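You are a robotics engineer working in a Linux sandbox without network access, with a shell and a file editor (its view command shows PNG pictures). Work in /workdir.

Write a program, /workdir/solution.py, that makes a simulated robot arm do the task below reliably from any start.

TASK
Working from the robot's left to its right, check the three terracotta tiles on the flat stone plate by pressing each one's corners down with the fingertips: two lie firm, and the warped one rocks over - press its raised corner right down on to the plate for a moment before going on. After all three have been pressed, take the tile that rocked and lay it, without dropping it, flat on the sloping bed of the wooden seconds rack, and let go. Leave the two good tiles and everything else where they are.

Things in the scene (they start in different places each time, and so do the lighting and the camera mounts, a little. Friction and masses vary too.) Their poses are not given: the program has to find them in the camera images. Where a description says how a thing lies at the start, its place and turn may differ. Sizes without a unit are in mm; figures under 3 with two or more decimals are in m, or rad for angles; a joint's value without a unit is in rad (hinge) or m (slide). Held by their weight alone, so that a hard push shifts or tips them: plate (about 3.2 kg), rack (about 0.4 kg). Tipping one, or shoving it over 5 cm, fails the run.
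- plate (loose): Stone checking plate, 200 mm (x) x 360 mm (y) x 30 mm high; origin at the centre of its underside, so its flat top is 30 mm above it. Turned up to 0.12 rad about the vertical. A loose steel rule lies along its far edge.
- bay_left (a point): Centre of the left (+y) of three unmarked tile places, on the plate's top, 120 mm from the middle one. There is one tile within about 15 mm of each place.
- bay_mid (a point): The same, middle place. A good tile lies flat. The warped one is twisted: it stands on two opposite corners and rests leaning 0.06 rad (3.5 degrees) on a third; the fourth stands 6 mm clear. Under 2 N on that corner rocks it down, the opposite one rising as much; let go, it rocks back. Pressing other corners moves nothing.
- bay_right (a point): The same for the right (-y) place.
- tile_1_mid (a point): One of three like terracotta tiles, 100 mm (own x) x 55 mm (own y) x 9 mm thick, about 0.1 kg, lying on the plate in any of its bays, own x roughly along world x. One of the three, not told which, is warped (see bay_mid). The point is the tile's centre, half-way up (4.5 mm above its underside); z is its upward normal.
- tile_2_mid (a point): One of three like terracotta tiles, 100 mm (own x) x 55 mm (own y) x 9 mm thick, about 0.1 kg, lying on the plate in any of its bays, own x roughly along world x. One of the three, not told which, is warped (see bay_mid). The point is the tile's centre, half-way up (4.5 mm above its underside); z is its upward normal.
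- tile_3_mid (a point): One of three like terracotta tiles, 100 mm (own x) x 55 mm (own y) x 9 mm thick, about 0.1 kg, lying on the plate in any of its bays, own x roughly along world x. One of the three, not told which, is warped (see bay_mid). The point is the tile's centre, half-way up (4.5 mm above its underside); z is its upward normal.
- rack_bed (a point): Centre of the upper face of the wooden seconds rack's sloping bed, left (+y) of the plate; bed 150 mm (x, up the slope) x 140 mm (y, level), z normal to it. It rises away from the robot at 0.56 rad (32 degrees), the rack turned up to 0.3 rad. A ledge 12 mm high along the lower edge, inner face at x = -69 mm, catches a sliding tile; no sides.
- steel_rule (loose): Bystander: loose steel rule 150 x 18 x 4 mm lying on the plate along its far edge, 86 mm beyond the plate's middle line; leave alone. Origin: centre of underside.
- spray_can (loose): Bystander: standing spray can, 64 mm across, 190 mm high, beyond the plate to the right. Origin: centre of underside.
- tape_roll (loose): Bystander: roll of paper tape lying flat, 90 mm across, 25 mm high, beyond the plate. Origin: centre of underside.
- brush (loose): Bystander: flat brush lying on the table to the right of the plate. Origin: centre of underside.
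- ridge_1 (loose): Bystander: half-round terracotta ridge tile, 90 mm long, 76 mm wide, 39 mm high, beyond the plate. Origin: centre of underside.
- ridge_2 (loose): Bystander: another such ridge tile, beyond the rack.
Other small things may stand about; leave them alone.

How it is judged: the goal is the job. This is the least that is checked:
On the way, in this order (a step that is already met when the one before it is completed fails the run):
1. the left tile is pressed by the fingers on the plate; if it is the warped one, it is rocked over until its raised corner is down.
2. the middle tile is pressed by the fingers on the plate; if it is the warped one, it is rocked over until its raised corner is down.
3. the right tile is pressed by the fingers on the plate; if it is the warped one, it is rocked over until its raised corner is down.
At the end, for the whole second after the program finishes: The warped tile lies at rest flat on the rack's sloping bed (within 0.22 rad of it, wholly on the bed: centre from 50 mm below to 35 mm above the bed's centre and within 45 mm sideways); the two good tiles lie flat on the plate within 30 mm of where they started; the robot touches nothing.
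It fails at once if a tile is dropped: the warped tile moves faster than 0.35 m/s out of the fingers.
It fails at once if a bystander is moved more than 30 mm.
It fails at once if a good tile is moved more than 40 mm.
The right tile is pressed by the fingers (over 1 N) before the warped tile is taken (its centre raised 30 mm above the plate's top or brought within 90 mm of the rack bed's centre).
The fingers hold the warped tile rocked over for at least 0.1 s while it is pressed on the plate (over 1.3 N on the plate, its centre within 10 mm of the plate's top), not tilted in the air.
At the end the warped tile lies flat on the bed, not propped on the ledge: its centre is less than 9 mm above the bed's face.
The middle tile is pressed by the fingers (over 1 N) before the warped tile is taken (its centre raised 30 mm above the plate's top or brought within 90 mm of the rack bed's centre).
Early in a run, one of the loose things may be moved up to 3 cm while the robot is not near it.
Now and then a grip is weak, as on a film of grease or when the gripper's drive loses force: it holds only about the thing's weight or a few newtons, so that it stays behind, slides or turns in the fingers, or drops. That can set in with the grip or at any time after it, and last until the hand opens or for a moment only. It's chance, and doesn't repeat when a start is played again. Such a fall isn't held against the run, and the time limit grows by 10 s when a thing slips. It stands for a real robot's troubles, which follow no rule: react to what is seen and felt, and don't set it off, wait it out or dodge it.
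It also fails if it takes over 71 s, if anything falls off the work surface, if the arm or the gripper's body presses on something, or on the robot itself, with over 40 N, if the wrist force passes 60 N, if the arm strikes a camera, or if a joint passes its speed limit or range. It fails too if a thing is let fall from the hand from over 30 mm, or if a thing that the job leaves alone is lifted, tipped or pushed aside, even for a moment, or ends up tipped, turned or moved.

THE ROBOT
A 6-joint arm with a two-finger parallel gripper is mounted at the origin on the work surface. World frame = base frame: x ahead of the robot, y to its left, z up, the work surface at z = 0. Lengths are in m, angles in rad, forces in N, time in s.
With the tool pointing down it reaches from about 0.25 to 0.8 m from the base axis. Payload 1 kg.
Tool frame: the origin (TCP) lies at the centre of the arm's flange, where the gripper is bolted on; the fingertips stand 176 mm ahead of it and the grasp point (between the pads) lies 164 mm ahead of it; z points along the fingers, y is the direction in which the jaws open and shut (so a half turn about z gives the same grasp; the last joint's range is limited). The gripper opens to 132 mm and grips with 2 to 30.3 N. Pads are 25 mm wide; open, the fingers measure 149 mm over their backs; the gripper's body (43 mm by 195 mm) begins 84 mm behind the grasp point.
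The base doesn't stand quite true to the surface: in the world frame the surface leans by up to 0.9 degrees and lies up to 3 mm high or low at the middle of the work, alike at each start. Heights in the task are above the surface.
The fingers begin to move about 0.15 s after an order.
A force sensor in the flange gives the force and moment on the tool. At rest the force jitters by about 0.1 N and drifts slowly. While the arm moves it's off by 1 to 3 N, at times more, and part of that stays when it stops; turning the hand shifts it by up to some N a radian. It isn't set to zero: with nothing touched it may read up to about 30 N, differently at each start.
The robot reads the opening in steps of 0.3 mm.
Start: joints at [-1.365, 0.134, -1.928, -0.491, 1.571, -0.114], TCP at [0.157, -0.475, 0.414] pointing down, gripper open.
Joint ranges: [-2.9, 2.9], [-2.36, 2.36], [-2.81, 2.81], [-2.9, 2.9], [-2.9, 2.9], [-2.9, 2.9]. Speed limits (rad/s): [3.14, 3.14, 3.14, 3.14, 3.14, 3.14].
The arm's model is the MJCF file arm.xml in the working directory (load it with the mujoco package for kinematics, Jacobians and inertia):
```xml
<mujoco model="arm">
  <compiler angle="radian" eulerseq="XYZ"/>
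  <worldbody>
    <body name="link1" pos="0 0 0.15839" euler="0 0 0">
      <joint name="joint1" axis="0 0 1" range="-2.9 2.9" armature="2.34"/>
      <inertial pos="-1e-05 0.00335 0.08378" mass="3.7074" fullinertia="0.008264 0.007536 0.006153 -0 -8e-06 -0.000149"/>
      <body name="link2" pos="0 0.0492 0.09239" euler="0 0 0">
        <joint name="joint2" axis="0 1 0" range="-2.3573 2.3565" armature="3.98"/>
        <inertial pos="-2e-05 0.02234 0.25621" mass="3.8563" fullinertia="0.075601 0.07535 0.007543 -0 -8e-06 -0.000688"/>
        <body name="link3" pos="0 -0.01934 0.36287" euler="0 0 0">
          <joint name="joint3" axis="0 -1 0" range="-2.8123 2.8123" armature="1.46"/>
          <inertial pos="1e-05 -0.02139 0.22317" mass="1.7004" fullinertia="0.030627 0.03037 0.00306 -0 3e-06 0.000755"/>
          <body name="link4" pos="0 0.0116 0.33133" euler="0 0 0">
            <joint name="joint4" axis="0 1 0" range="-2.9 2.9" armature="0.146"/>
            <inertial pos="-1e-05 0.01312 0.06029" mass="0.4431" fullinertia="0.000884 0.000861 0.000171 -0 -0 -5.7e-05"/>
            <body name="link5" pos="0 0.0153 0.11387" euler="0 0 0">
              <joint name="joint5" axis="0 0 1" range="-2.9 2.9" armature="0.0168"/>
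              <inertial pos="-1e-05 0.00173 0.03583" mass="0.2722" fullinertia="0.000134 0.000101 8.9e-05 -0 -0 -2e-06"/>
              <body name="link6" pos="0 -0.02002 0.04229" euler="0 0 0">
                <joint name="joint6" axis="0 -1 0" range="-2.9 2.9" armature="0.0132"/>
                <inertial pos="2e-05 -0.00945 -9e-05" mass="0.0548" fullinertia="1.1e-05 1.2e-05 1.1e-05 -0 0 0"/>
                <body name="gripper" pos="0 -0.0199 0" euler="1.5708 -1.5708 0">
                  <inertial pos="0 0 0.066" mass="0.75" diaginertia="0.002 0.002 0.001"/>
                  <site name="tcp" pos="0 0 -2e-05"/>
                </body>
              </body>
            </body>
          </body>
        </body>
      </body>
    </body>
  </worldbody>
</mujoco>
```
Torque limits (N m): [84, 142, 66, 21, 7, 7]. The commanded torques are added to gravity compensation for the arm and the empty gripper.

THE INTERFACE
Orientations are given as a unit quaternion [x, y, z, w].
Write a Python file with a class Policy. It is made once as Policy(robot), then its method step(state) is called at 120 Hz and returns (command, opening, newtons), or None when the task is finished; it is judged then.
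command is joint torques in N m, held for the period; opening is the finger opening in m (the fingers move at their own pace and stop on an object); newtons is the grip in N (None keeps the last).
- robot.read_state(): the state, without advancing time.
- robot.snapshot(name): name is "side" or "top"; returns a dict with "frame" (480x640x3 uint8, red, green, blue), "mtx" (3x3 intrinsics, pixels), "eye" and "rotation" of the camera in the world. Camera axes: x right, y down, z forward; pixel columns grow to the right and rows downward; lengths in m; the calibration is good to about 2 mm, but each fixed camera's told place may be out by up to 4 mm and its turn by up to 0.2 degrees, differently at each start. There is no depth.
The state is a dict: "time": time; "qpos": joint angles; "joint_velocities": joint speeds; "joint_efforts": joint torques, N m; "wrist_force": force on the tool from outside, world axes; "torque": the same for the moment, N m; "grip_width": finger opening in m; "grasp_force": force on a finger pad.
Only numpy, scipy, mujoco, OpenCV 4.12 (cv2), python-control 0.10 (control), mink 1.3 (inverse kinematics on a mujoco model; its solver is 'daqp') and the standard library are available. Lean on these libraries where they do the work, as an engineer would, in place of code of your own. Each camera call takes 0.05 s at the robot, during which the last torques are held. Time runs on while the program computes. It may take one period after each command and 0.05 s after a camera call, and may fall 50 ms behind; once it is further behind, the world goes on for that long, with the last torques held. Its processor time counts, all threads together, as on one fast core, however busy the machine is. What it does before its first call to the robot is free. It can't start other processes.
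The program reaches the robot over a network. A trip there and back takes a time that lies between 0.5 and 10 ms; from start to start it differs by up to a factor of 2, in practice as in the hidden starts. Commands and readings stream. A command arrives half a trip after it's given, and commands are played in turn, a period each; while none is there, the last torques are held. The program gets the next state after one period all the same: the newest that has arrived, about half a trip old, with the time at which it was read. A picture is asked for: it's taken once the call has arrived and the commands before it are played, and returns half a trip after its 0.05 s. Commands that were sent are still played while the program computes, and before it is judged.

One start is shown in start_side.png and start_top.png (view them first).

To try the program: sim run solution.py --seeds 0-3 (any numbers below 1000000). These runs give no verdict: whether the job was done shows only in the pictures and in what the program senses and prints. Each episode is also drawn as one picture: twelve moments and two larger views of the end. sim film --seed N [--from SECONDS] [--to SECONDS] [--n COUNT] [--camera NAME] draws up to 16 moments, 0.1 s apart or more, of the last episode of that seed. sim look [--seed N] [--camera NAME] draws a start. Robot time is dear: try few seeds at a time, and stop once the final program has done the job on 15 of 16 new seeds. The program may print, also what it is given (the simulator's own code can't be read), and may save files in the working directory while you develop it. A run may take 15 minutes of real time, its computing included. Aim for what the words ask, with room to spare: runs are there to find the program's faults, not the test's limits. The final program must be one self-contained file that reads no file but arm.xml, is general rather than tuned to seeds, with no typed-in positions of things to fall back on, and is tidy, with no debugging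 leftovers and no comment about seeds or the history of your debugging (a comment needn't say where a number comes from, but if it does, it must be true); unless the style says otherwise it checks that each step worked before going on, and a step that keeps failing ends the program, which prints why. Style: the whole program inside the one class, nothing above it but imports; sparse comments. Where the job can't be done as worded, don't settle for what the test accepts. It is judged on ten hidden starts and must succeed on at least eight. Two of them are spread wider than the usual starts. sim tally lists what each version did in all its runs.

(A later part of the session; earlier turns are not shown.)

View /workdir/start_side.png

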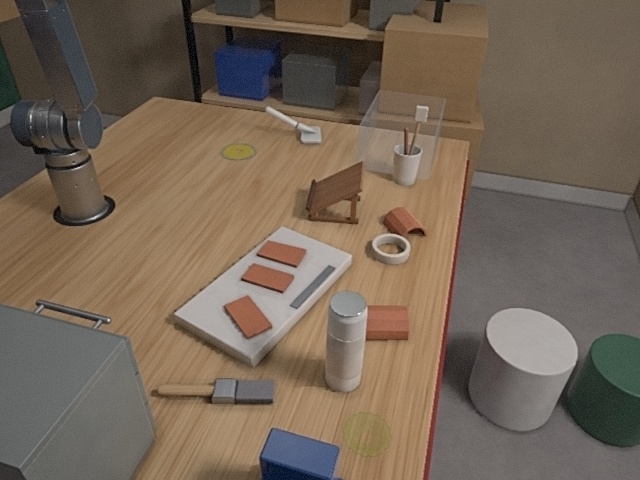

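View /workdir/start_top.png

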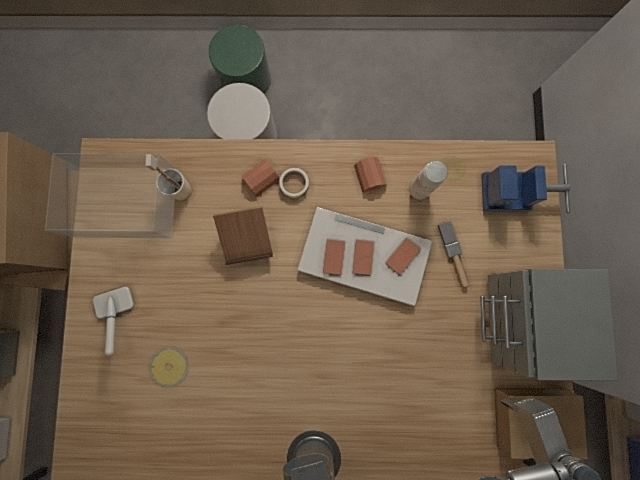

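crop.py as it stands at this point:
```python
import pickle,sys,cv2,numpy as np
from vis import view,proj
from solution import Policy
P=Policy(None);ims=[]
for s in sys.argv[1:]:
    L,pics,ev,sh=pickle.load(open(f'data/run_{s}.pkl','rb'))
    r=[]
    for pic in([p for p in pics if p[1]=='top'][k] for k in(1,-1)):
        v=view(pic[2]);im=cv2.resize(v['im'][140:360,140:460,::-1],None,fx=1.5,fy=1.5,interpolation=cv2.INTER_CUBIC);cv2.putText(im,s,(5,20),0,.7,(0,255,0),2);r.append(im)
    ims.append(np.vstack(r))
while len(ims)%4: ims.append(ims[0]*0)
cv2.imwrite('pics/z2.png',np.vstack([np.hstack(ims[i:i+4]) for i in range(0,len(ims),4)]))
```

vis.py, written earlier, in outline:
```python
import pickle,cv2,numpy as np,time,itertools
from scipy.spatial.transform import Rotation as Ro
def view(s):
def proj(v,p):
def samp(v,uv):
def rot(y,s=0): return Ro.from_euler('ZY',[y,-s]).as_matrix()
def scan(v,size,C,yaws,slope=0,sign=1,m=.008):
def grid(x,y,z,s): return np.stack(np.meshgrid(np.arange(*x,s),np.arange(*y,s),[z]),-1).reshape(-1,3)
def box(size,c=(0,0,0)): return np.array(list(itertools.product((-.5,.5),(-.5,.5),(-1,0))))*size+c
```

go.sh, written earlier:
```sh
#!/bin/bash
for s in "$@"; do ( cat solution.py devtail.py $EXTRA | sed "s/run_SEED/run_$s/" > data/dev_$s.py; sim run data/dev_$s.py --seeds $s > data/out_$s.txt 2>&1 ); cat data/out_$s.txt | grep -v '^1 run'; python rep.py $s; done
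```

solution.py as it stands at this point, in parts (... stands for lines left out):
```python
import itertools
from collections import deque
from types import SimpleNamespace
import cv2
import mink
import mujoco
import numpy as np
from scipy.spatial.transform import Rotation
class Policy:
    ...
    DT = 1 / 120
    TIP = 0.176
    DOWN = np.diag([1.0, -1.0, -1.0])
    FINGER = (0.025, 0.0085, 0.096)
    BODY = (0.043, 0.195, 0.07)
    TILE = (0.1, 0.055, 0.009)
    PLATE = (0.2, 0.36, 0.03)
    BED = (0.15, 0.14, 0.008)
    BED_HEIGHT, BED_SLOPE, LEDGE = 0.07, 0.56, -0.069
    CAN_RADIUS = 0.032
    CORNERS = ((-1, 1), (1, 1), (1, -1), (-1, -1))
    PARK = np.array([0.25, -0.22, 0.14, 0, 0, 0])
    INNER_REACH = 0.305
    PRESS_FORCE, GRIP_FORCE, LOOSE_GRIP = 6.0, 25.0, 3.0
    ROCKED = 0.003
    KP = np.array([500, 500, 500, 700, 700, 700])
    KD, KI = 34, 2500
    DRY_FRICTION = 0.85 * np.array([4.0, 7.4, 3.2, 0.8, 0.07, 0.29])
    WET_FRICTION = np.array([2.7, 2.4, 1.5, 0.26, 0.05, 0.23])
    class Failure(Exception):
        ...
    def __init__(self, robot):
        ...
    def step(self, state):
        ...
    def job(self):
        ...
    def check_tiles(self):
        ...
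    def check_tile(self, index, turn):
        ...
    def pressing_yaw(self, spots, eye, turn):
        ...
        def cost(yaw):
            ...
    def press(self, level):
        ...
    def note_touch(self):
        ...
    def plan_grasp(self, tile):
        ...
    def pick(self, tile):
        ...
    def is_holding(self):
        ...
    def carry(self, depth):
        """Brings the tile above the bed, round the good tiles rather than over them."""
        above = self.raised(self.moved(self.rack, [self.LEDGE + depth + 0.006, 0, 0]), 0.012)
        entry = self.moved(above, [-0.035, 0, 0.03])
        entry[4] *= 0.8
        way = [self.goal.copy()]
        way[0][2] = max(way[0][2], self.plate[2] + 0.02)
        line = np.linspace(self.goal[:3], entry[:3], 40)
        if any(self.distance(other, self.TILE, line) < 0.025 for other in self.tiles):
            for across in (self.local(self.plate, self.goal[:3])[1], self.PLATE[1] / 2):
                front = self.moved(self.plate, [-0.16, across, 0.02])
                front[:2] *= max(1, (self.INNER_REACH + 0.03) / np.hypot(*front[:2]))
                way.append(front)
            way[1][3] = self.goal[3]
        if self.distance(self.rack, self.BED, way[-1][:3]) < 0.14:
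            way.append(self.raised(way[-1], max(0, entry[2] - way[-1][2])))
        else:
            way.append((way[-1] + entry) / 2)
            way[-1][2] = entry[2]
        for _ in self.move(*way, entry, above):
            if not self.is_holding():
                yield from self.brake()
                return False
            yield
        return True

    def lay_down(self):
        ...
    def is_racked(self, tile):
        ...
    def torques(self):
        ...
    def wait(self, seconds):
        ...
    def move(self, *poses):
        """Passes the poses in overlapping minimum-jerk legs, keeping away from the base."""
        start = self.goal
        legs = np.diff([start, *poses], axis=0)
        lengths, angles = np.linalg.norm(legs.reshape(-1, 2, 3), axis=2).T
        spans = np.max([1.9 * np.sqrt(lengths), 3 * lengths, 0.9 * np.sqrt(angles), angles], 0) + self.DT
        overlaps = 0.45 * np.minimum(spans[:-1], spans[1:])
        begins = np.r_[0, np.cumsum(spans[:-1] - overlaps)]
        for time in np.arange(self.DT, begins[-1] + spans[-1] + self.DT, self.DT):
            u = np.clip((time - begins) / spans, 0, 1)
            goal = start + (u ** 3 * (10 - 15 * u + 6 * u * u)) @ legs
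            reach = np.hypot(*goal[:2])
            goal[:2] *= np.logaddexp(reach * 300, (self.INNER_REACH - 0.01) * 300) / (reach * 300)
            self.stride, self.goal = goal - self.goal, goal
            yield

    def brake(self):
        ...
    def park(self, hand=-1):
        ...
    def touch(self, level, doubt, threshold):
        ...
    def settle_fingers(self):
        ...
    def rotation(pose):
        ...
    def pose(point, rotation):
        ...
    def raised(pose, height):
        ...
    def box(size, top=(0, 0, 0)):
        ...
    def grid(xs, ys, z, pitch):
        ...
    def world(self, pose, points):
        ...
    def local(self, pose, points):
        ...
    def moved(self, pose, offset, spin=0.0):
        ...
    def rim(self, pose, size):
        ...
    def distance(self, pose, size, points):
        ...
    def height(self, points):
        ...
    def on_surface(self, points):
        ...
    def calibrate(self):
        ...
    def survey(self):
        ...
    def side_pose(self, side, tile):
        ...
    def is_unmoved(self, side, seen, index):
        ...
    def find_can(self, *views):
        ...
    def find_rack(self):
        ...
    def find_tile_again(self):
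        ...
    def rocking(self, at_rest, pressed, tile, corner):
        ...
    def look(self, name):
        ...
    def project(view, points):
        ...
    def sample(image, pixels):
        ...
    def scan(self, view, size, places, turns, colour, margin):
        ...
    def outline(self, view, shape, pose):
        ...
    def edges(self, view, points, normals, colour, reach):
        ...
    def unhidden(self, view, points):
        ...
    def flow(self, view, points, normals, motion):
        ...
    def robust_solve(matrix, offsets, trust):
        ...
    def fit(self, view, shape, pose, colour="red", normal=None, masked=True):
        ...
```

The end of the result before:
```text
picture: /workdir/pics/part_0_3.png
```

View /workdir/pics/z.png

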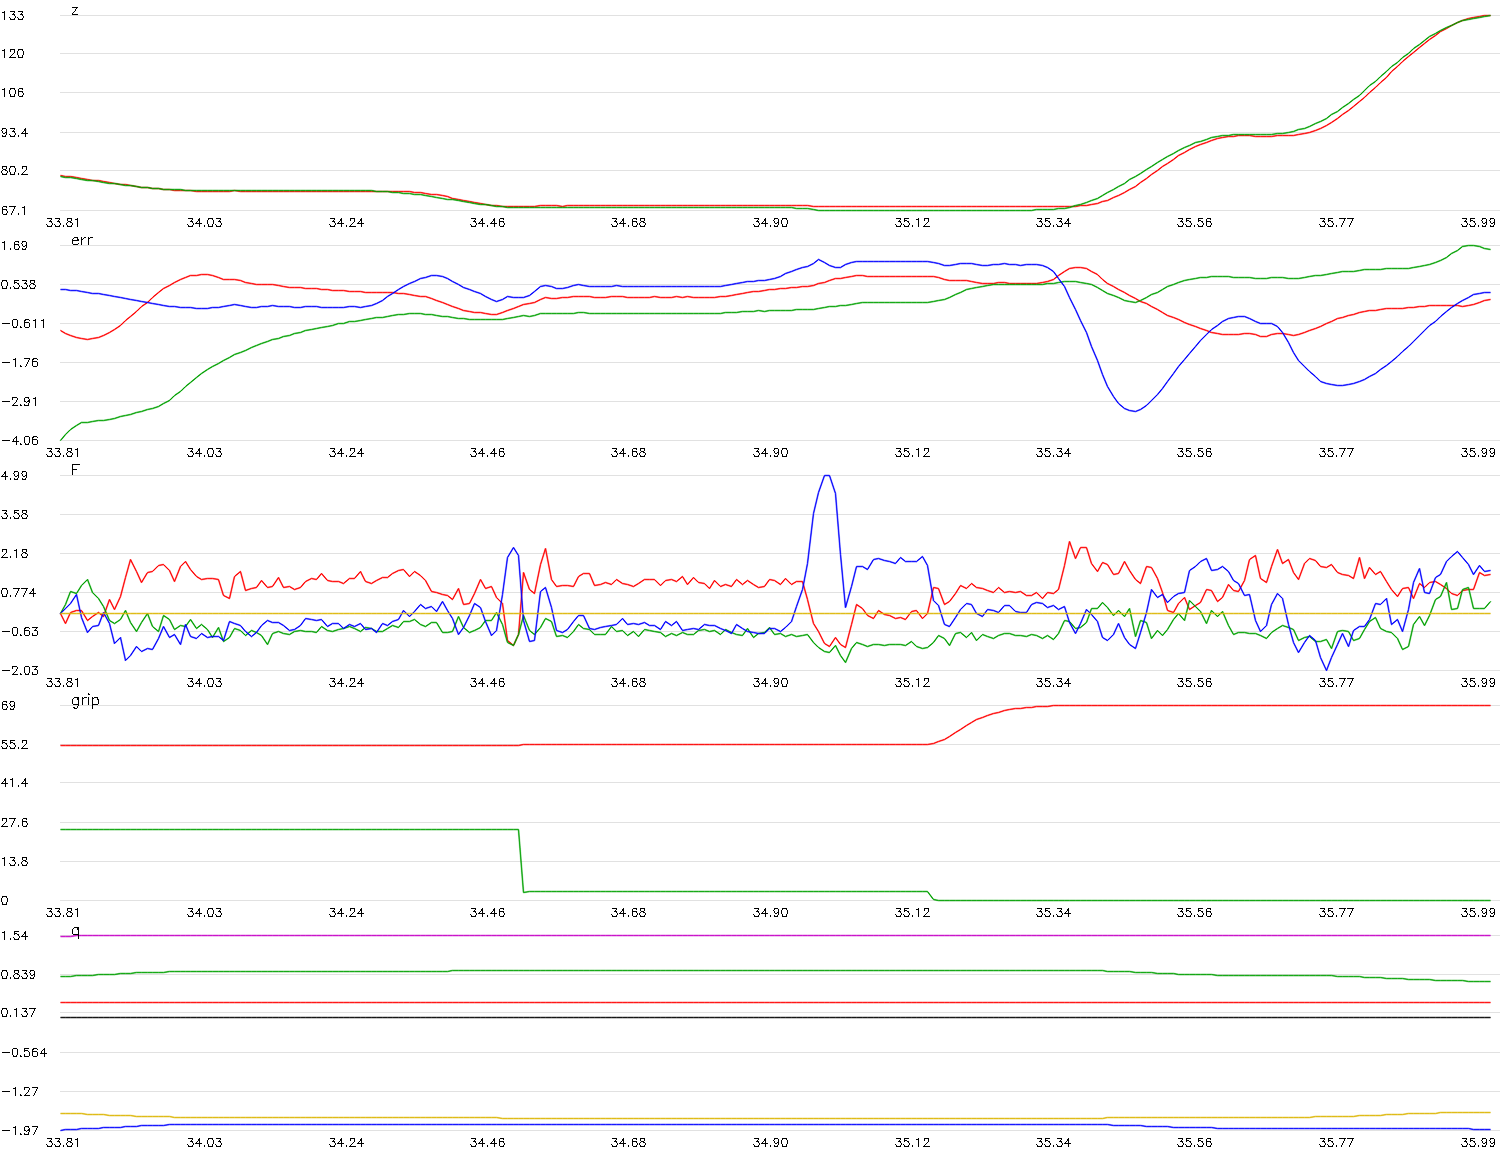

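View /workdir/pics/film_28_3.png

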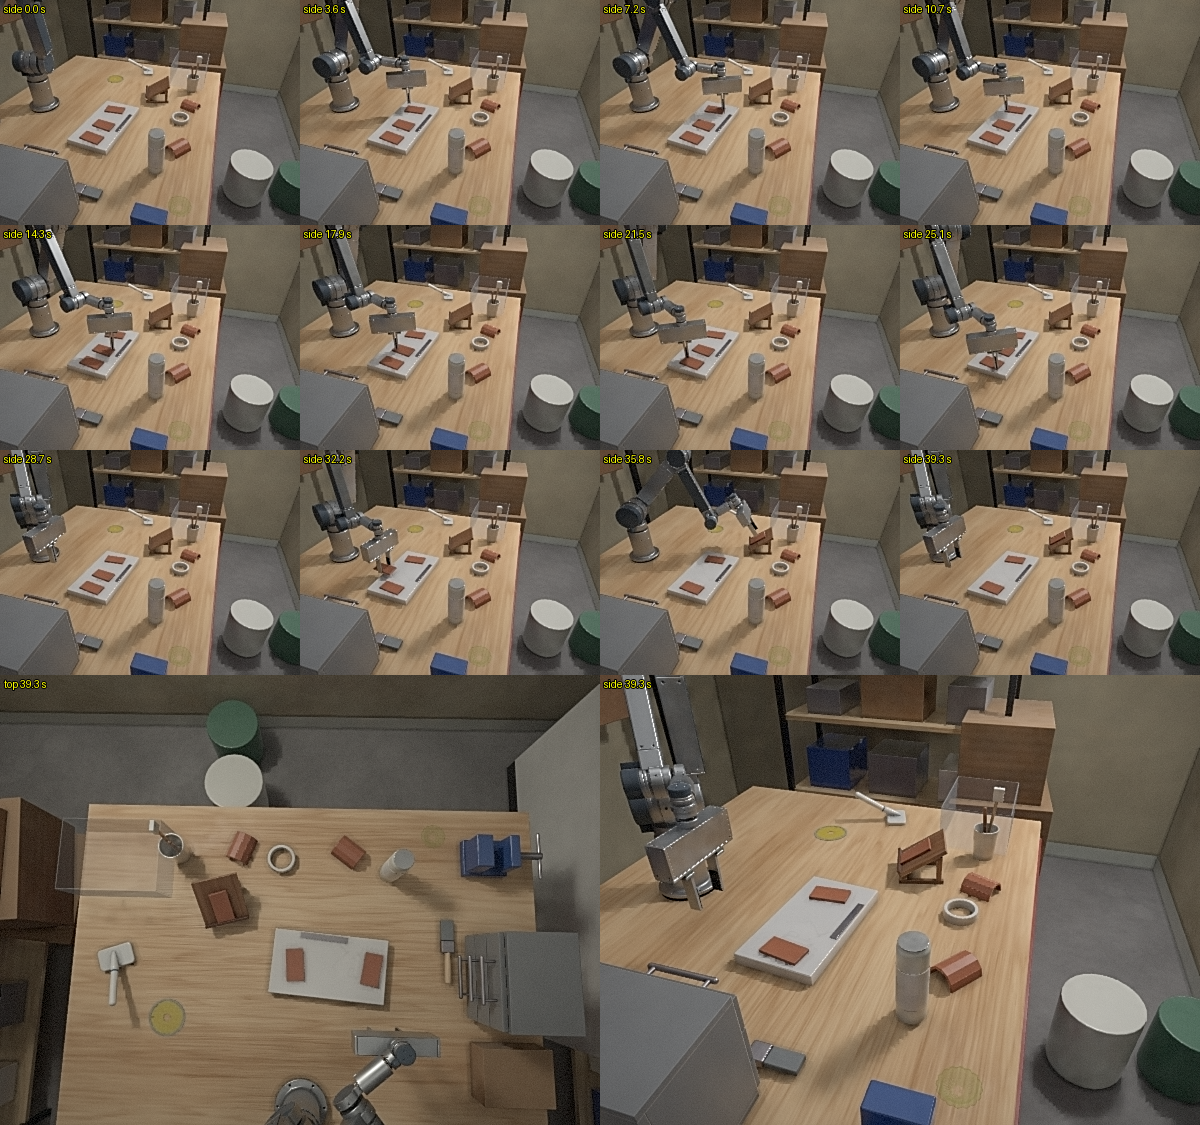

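```bash
cd /workdir; python - <<'E'
s=open('solution.py').read()
s=s.replace("= 0.07, 0.56","= 0.075, 0.56")
s=s.replace("[1.9 * np.sqrt(lengths), 3 * lengths, 0.9 * np.sqrt(angles), angles]","[2.3 * np.sqrt(lengths), 0.9 * np.sqrt(angles), 3.1 * lengths + 0.95 * angles]")
s=s.replace("0.006, 0, 0]), 0.012)","0.006, 0, 0]), 0.015)")
open('solution.py','w').write(s)
E
./go.sh 10 11 23 18; python crop.py 10 11 23 18
```

View /workdir/pics/z2.png

```text
seed 10: ran (56.28 s, 0.56 s of it while the program computed)
  peaks (forces smoothed over 0.04 s; joint_speed as a share of its limit): {'wrist_N': 8.03, 'joint_speed': 0.46}
  printed:
    Rocking seen, left to right (mm): [0.1 0.1 5. ]
    The warped tile lies on the rack.
seed 10 drawn, picture: /workdir/pics/film_29_10.png
  shift {'top': array([ 0.9, -0.2]), 'side': array([0., 0.])} sup 0.52 rock [ 0.   0.   0.1 -0.   0.1 -0.   0.1 -0.   0.7  5.  -5.  -3. ]
  surveys [2.4, 33.8] tile drift [ 0.9 -0.1  0.4] [1.3 0.  0.1] [ 0.2 -1.6 -1.7] can [574.  20.] [550.  14.] [574.  20.]
  grasp [ 649.1 -144.    28.1   -4.2    0.     0. ] [55. 20. 50.]
   touch 36.5 False dz -0.1
   pick 33.8-37.5 0.05 w 54.7 f 25.0
   carry 37.5-40.5 True w 54.7 f 25.0
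   touch 41.2 True dz 3.1
   found [623.  273.9  68.9   1.5 -32.1   0.3] in rack [-24.6   1.2   9. ] rack [648.6 273.6  74.3   2.  -32.1   0. ]
  grasp [627.2 274.   62.3   1.5 -32.1   0.3] [55. 20. 50.]
   touch 48.2 True dz 1.9
   pick 44.8-49.3 0.05 w 54.7 f 25.0
   carry 49.3-50.2 True w 54.7 f 25.0
   touch 51.1 True dz 1.4
   found [623.2 274.3  69.8   0.5 -32.1   0.8] in rack [-22.9   1.1   9. ] rack [647.4 274.   74.3   1.9 -32.1  -0. ]
seed 11: stopped at 46.35 s: the force at the wrist passed 60 N (46.35 s, 0.27 s of it while the program computed)
  peaks (forces smoothed over 0.04 s; joint_speed as a share of its limit): {'wrist_N': 65.37, 'joint_speed': 0.43}
  printed:
    Rocking seen, left to right (mm): [4.2 0.1 1.5]
seed 11 drawn, picture: /workdir/pics/film_30_11.png
seed 23: ran (45.47 s, 0.39 s of it while the program computed)
  peaks (forces smoothed over 0.04 s; joint_speed as a share of its limit): {'wrist_N': 7.99, 'joint_speed': 0.53}
  printed:
    Rocking seen, left to right (mm): [ 4.2 -0.1  1.1]
    The warped tile lies on the rack.
seed 23 drawn, picture: /workdir/pics/film_31_23.png
  shift {'top': array([1.2, 0.6]), 'side': array([0., 0.])} sup 0.51 rock [ 0.1  4.2 -1.9 -0.3 -0.1 -0.2 -0.1 -0.1  0.   1.1 -0.  -0. ]
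  surveys [2.4, 34.4] tile drift [-0.2 -1.1 -0.5] [ 1.1 -0.8 -0.1] [ 1.1 -1.1 -0.1] can [496.  26.] [ 478. -244.] [ 478. -244.]
  grasp [477.8 -28.7  26.6  -7.7   0.    0. ] [55. 20. 50.]
   touch 36.9 False dz -0.1
   pick 34.4-37.9 0.05 w 54.7 f 25.0
   carry 37.9-39.6 True w 54.7 f 25.0
   touch 40.4 True dz 2.7
   found [534.8 300.4  70.   17.5 -32.1  -1.3] in rack [-19.    0.9   9. ] rack [555.2 304.9  72.4  15.  -32.1   0. ]
seed 18: ran (68.63 s, 0.87 s of it while the program computed)
  peaks (forces smoothed over 0.04 s; joint_speed as a share of its limit): {'wrist_N': 7.9, 'joint_speed': 0.53}
  printed:
    Rocking seen, left to right (mm): [5.4 0.2 1.2]
    The tile is not held; looking for it.
    The tile is not held; looking for it.
    The tile is not held; looking for it.
    The tile is not held; looking for it.
    Stopped: the warped tile could not be laid on the rack
seed 18 drawn, picture: /workdir/pics/film_32_18.png
  shift {'top': array([-0.4, -0.7]), 'side': array([0., 0.])} sup 0.41 rock [ 0.1  5.4 -1.1  0.  -0.   0.2 -0.2 -0.4 -0.3 -0.3  1.2 -0.7]
  surveys [2.4, 32.8] tile drift [-0.2 -1.  -0.6] [ 1.1 -0.7  0.3] [ 0.6 -1.8  0. ] can [ 748. -274.] [ 754. -280.] [ 748. -274.]
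  grasp [522.  -15.6  27.2 -12.6   0.    0. ] [55. 20. 50.]
   touch 35.4 False dz -0.1
   pick 32.8-36.4 0.05 w 54.7 f 25.0
   carry 36.4-38.2 True w 54.7 f 25.0
   touch 38.9 True dz 3.6
   found [802.8 181.9   9.1 -23.3   0.    0. ] in rack [  57.9 -190.2 -112.8] rack [646.2 335.4  73.9  15.8 -32.1  -0. ]
  grasp [802.8 181.9   1.3 -23.3   0.    0. ] [55. 20. 50.]
   touch 46.0 True dz 6.9
   pick 42.6-46.0 None w 75.1 f 3.2
   found [811.4 176.8   9.1 -19.    0.    0. ] in rack [  62.4 -199.1 -115.7] rack [644.8 334.8  73.9  16.6 -32.1   0. ]
  grasp [811.4 176.8   1.3 -19.    0.    0. ] [55. 20. 50.]
   touch 52.1 True dz 9.6
   pick 48.9-52.1 None w 75.1 f 3.3
   found [808.8 177.2   9.1 -18.2   0.    0. ] in rack [  59.8 -198.7 -114.1] rack [644.7 335.   73.9  16.9 -32.1   0. ]
  grasp [808.8 177.2   1.3 -18.2   0.    0. ] [55. 20. 50.]
   touch 58.1 True dz 9.3
   pick 54.9-58.1 None w 75.1 f 3.2
   found [804.  178.8   9.  -17.2   0.    0. ] in rack [  56.2 -195.7 -111.9] rack [644.8 335.1  73.9  16.9 -32.1  -0. ]
  grasp [804.  178.8   1.2 -17.2   0.    0. ] [55. 20. 50.]
   touch 64.1 True dz 9.2
   pick 60.9-64.1 None w 75.1 f 3.2
   found [806.1 176.7   9.  -20.8   0.    0. ] in rack [  58.  -197.8 -113. ] rack [645.  335.1  73.9  16.6 -32.1   0. ]
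Traceback (most recent call last):
  File "/workdir/rep.py", line 4, in <module>
    L,pics,ev,sh=pickle.load(open(f'data/run_{sys.argv[1]}.pkl','rb'));g=lambda k:np.array([l[k] for l in L]);t=g('time')
                             ~~~~^^^^^^^^^^^^^^^^^^^^^^^^^^^^^^^^^^^^
FileNotFoundError: [Errno 2] No such file or directory: 'data/run_11.pkl'
Traceback (most recent call last):
  File "/workdir/crop.py", line 6, in <module>
    L,pics,ev,sh=pickle.load(open(f'data/run_{s}.pkl','rb'))
                             ~~~~^^^^^^^^^^^^^^^^^^^^^^^^^^
FileNotFoundError: [Errno 2] No such file or directory: 'data/run_11.pkl'
```

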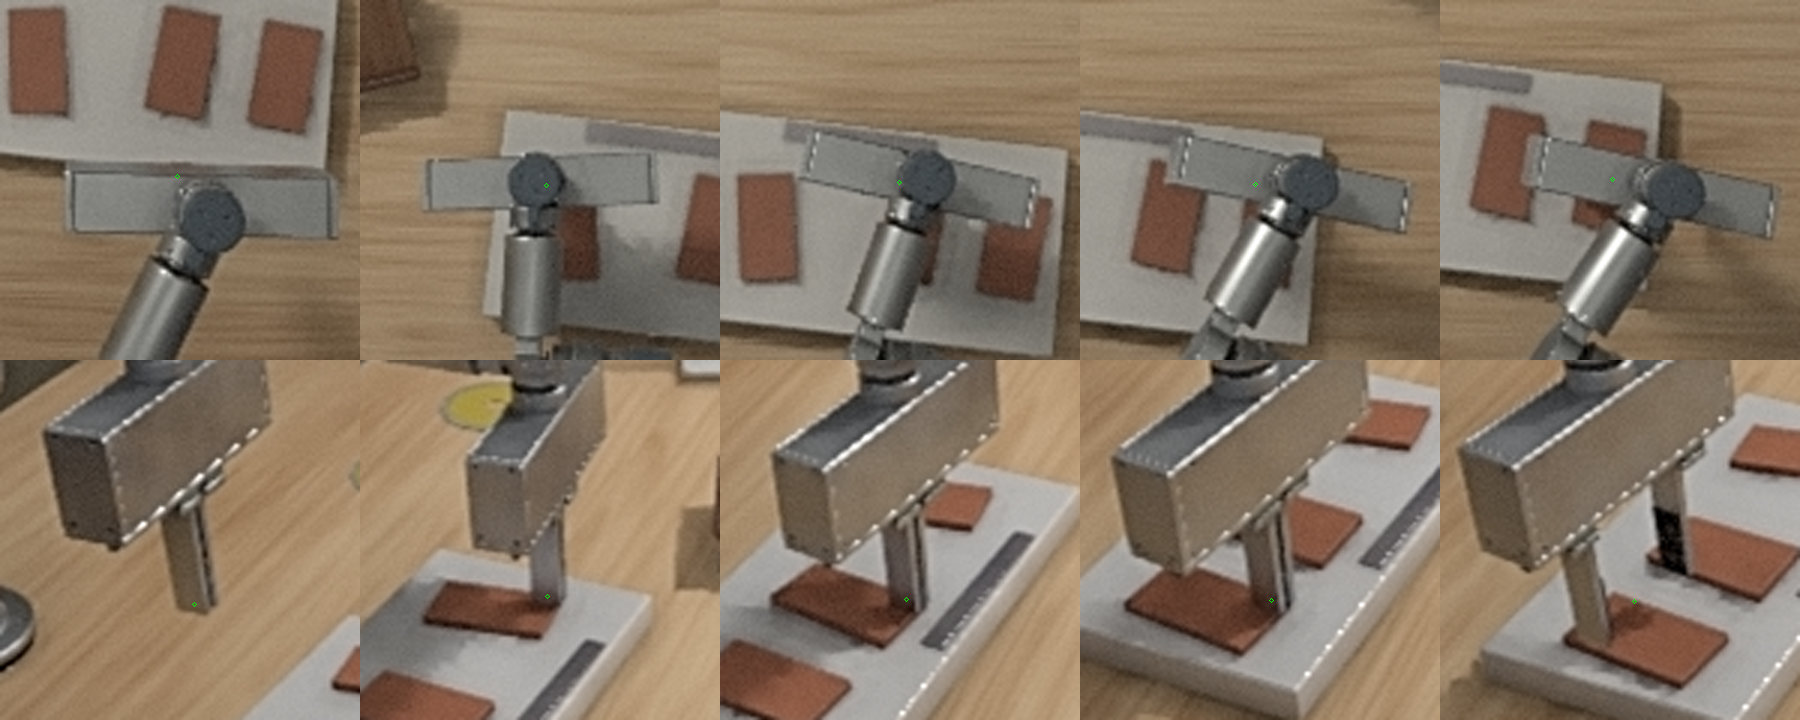

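```bash
cd /workdir; cat > a3.py <<'E'
import pickle,sys,cv2,numpy as np
from vis import view,proj
rows=[]
for s in sys.argv[1:]:
    L,pics,ev,sh=pickle.load(open(f'data/run_{s}.pkl','rb'));e=[e for e in ev if e[0]=='find_tile_again'][0]
    T=[p for p in pics if p[1]=='top' and p[0]<=e[2]];r=[];F=[]
    for p in T[-2:]:
        v=view(p[2]);c=proj(v,e[6]['rack'][:3]).astype(int)-40;im=v['im'][c[1]:c[1]+80,c[0]:c[0]+80];r.append(im[...,::-1]);F.append(np.log(cv2.GaussianBlur(im.astype('f4'),(0,0),.7)+20))
    for f in(F[1]@[1,-1,0]*500,F[1]@[1,-1.7,.7]*700+30,(F[1]-F[0])@[1,-1.7,.7]*700+60,np.linalg.norm(F[1]-F[0],axis=2)*700): r.append(cv2.applyColorMap(np.clip(f,0,255).astype('u1'),cv2.COLORMAP_TURBO))
    rows.append(cv2.resize(np.hstack(r),None,fx=3.3,fy=3.3,interpolation=cv2.INTER_CUBIC))
cv2.imwrite('pics/z.png',np.vstack(rows))
E
python a3.py 3 10 23 18
```

View /workdir/pics/z.png

View /workdir/pics/film_30_11.png

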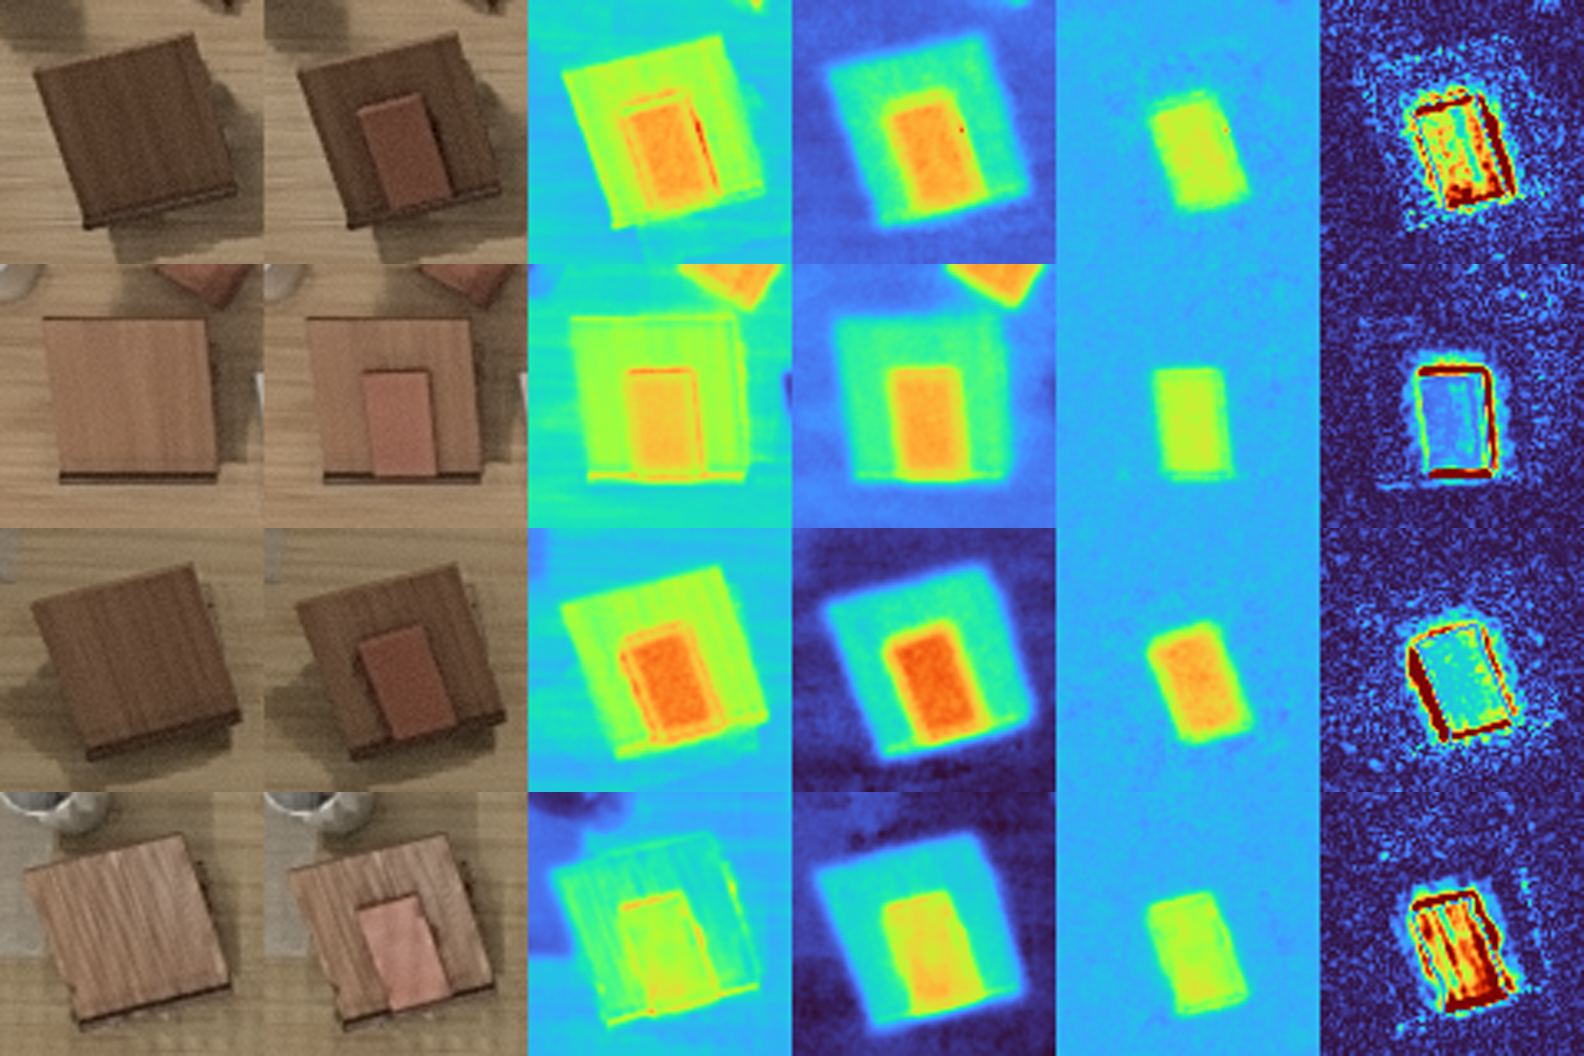

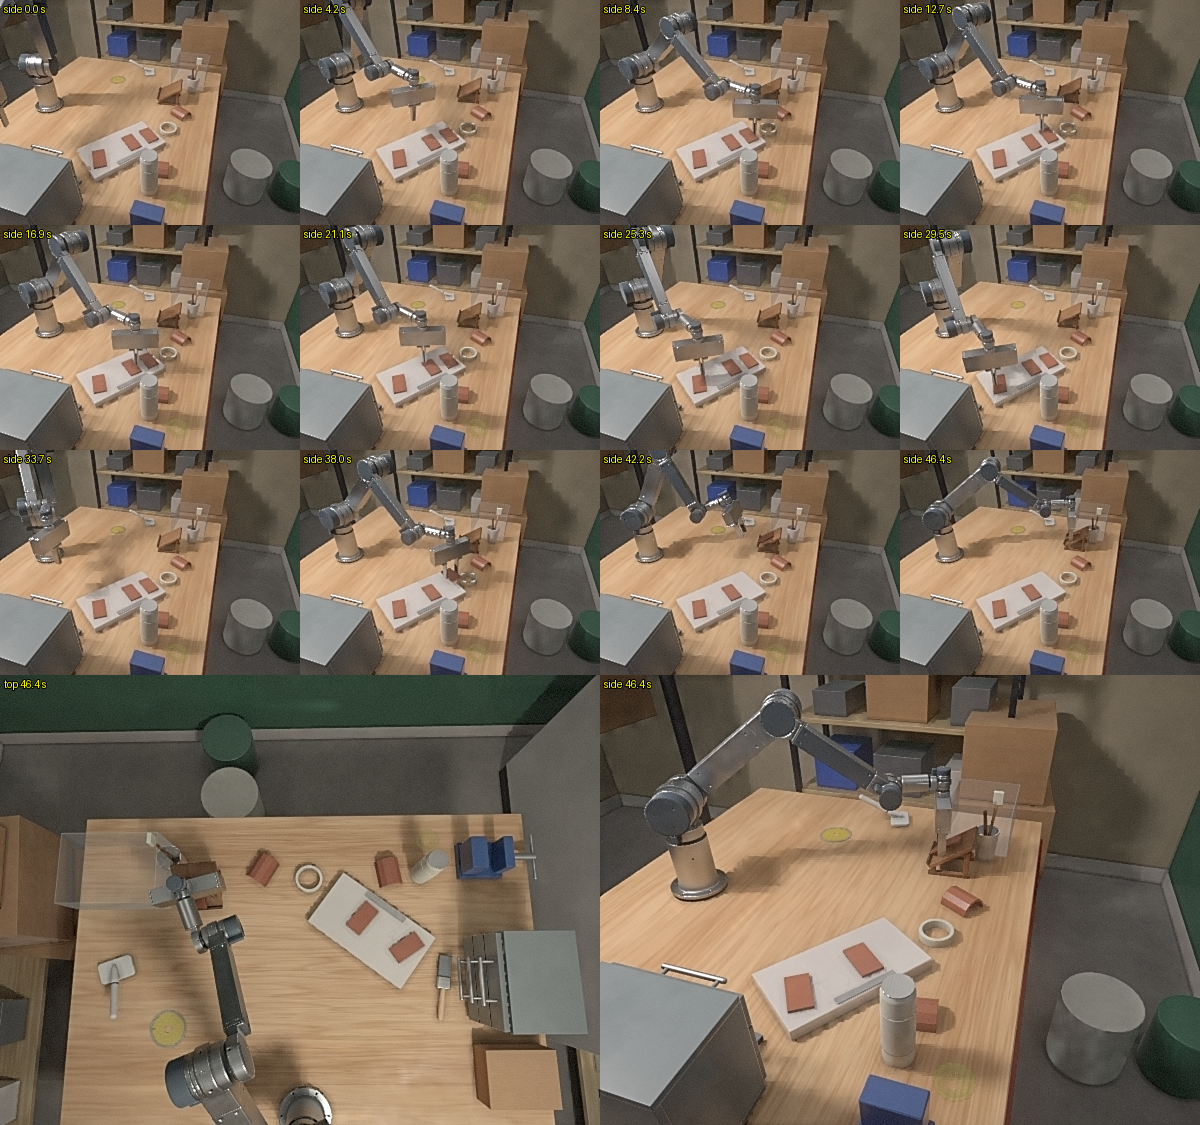

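```bash
cd /workdir; cat > off.py <<'E'
import pickle,numpy as np,cv2,mujoco
from solution import Policy
np.set_printoptions(precision=1,suppress=True,linewidth=200)
def make(shots,st):
    class R:
        def snapshot(s,n):return shots[n]
    P=Policy(R());P.script=iter([0]);P.step(st);return P
def load(s):
    d=pickle.load(open(f'data/s{s}.pkl','rb'));sh={k:d[k][0] for k in('top','side')};return make(sh,d['st']),sh
E
cat > a4.py <<'E'
from off import *
ims=[]
for s in range(24):
    P,sh=load(s);P.survey();P.find_rack();v=P.overview
    c=P.project(v,P.rack[:3]).astype(int)-33;im=cv2.resize(sh['top']['frame'][c[1]:c[1]+66,c[0]:c[0]+66,::-1],None,fx=4,fy=4,interpolation=cv2.INTER_CUBIC)
    for x,z,col in((-.075,.012,(0,255,0)),(-.069,0,(255,255,0)),(.075,0,(0,255,255)),(.075,-.008,(0,255,0))):
        for y in np.linspace(-.07,.07,5):
            cv2.circle(im,tuple(((P.project(v,P.world(P.rack,[x,y,z]))-c+.5)*4).astype(int)),1,col,-1)
    ims.append(im)
cv2.imwrite('pics/z.png',np.vstack([np.hstack(ims[i:i+6]) for i in range(0,24,6)]))
E
python a4.py
```

View /workdir/pics/z.png

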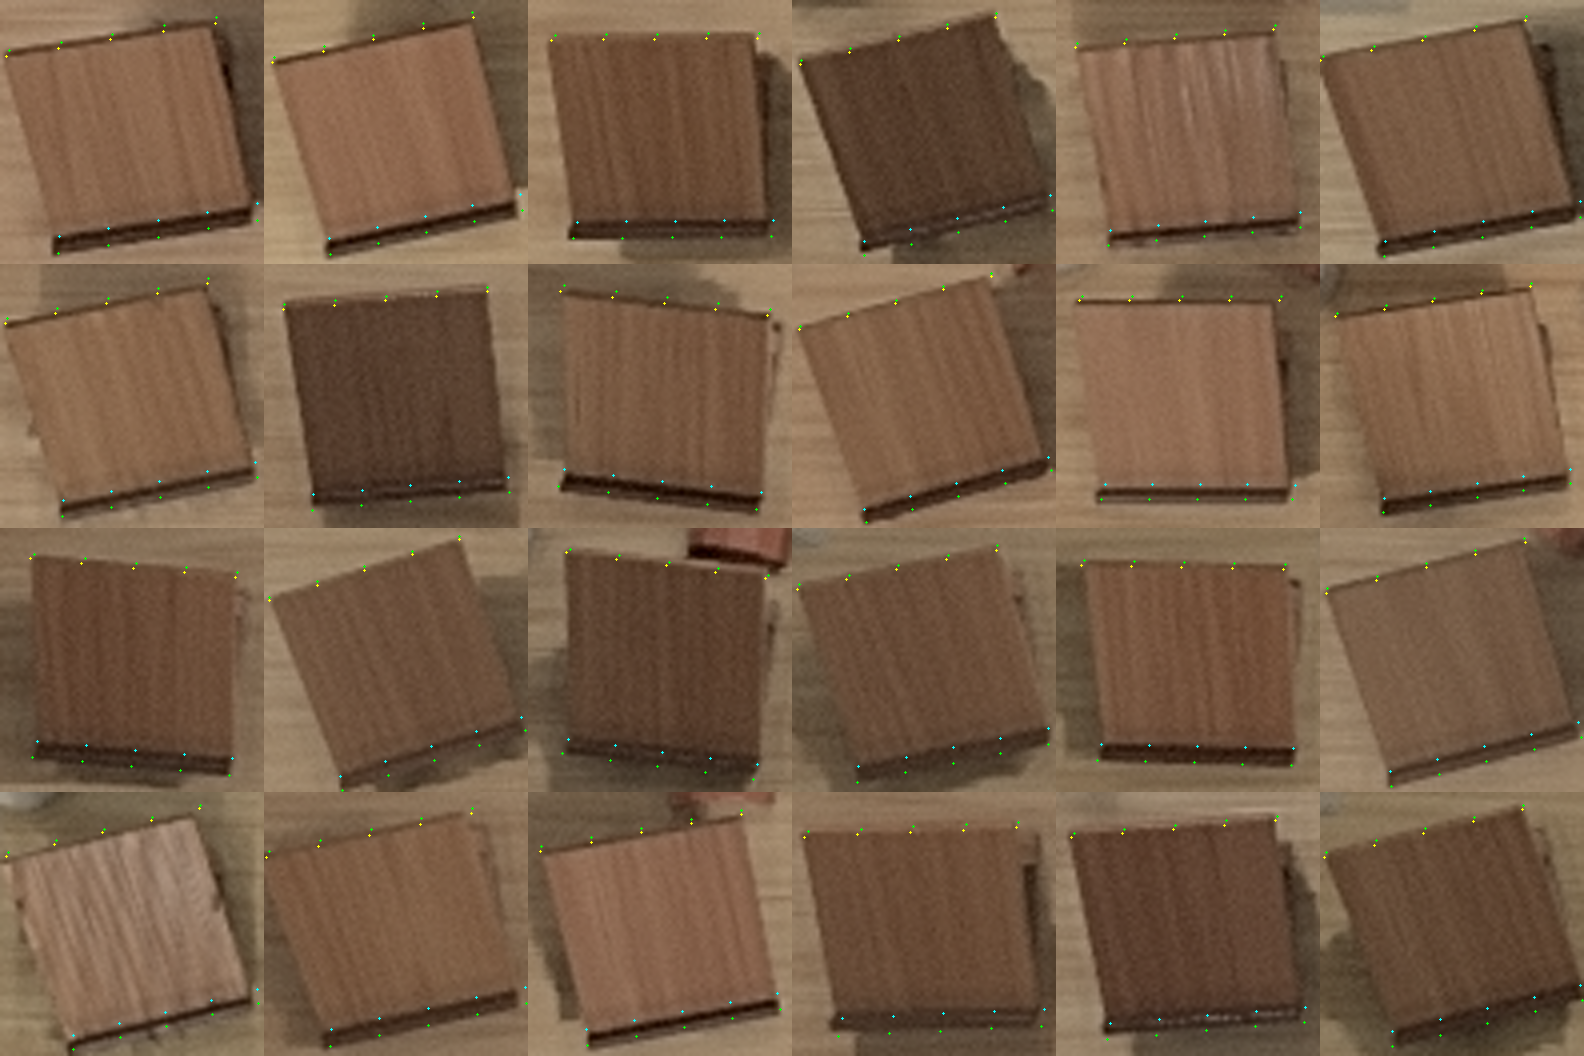

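```bash
cd /workdir; cat > a5.py <<'E'
from off import *
import sys
rows=[]
for s in sys.argv[1:]:
    s,ti=(s.split(':')+['2'])[:2];ti=int(ti)
    L,pics,ev,sh=pickle.load(open(f'data/run_{s}.pkl','rb'));R=[e for e in ev if e[0]=='rocking'][4*ti:4*ti+4]
    S=[p for p in pics if p[1]=='side'];i0=max(i for i,p in enumerate(S) if p[0]<=R[0][1]);r=[]
    def lk(p): P=make({'side':p[2]},p[3]);P.can=R[0][6]['can'];return P,P.look('side')
    P,rest=lk(S[i0-1]);tile=R[0][3][0];pts,n=P.outline(rest,P.box(P.TILE),tile)
    for p in S[i0-1:i0+4]:
        P,v=lk(p);c=P.project(v,tile[:3]).astype(int)-[40,30];im=cv2.resize(p[2]['frame'][c[1]:c[1]+60,c[0]:c[0]+80,::-1],None,fx=4.5,fy=4.5,interpolation=cv2.INTER_CUBIC)
        o,w=P.edges(v,pts,n,'red',4);cl=P.unhidden(v,pts)
        for u,ww,k in zip(P.project(v,pts)+o[:,None]*n,w,cl): cv2.circle(im,tuple(((u-c+.5)*4.5).astype(int)),1,(0,int(255*ww),0) if k else(255,0,0),-1)
        r.append(im)
    rows.append(np.hstack(r))
cv2.imwrite('pics/z.png',np.vstack(rows))
E
python a5.py 10 23 18 23:0
```

View /workdir/pics/z.png

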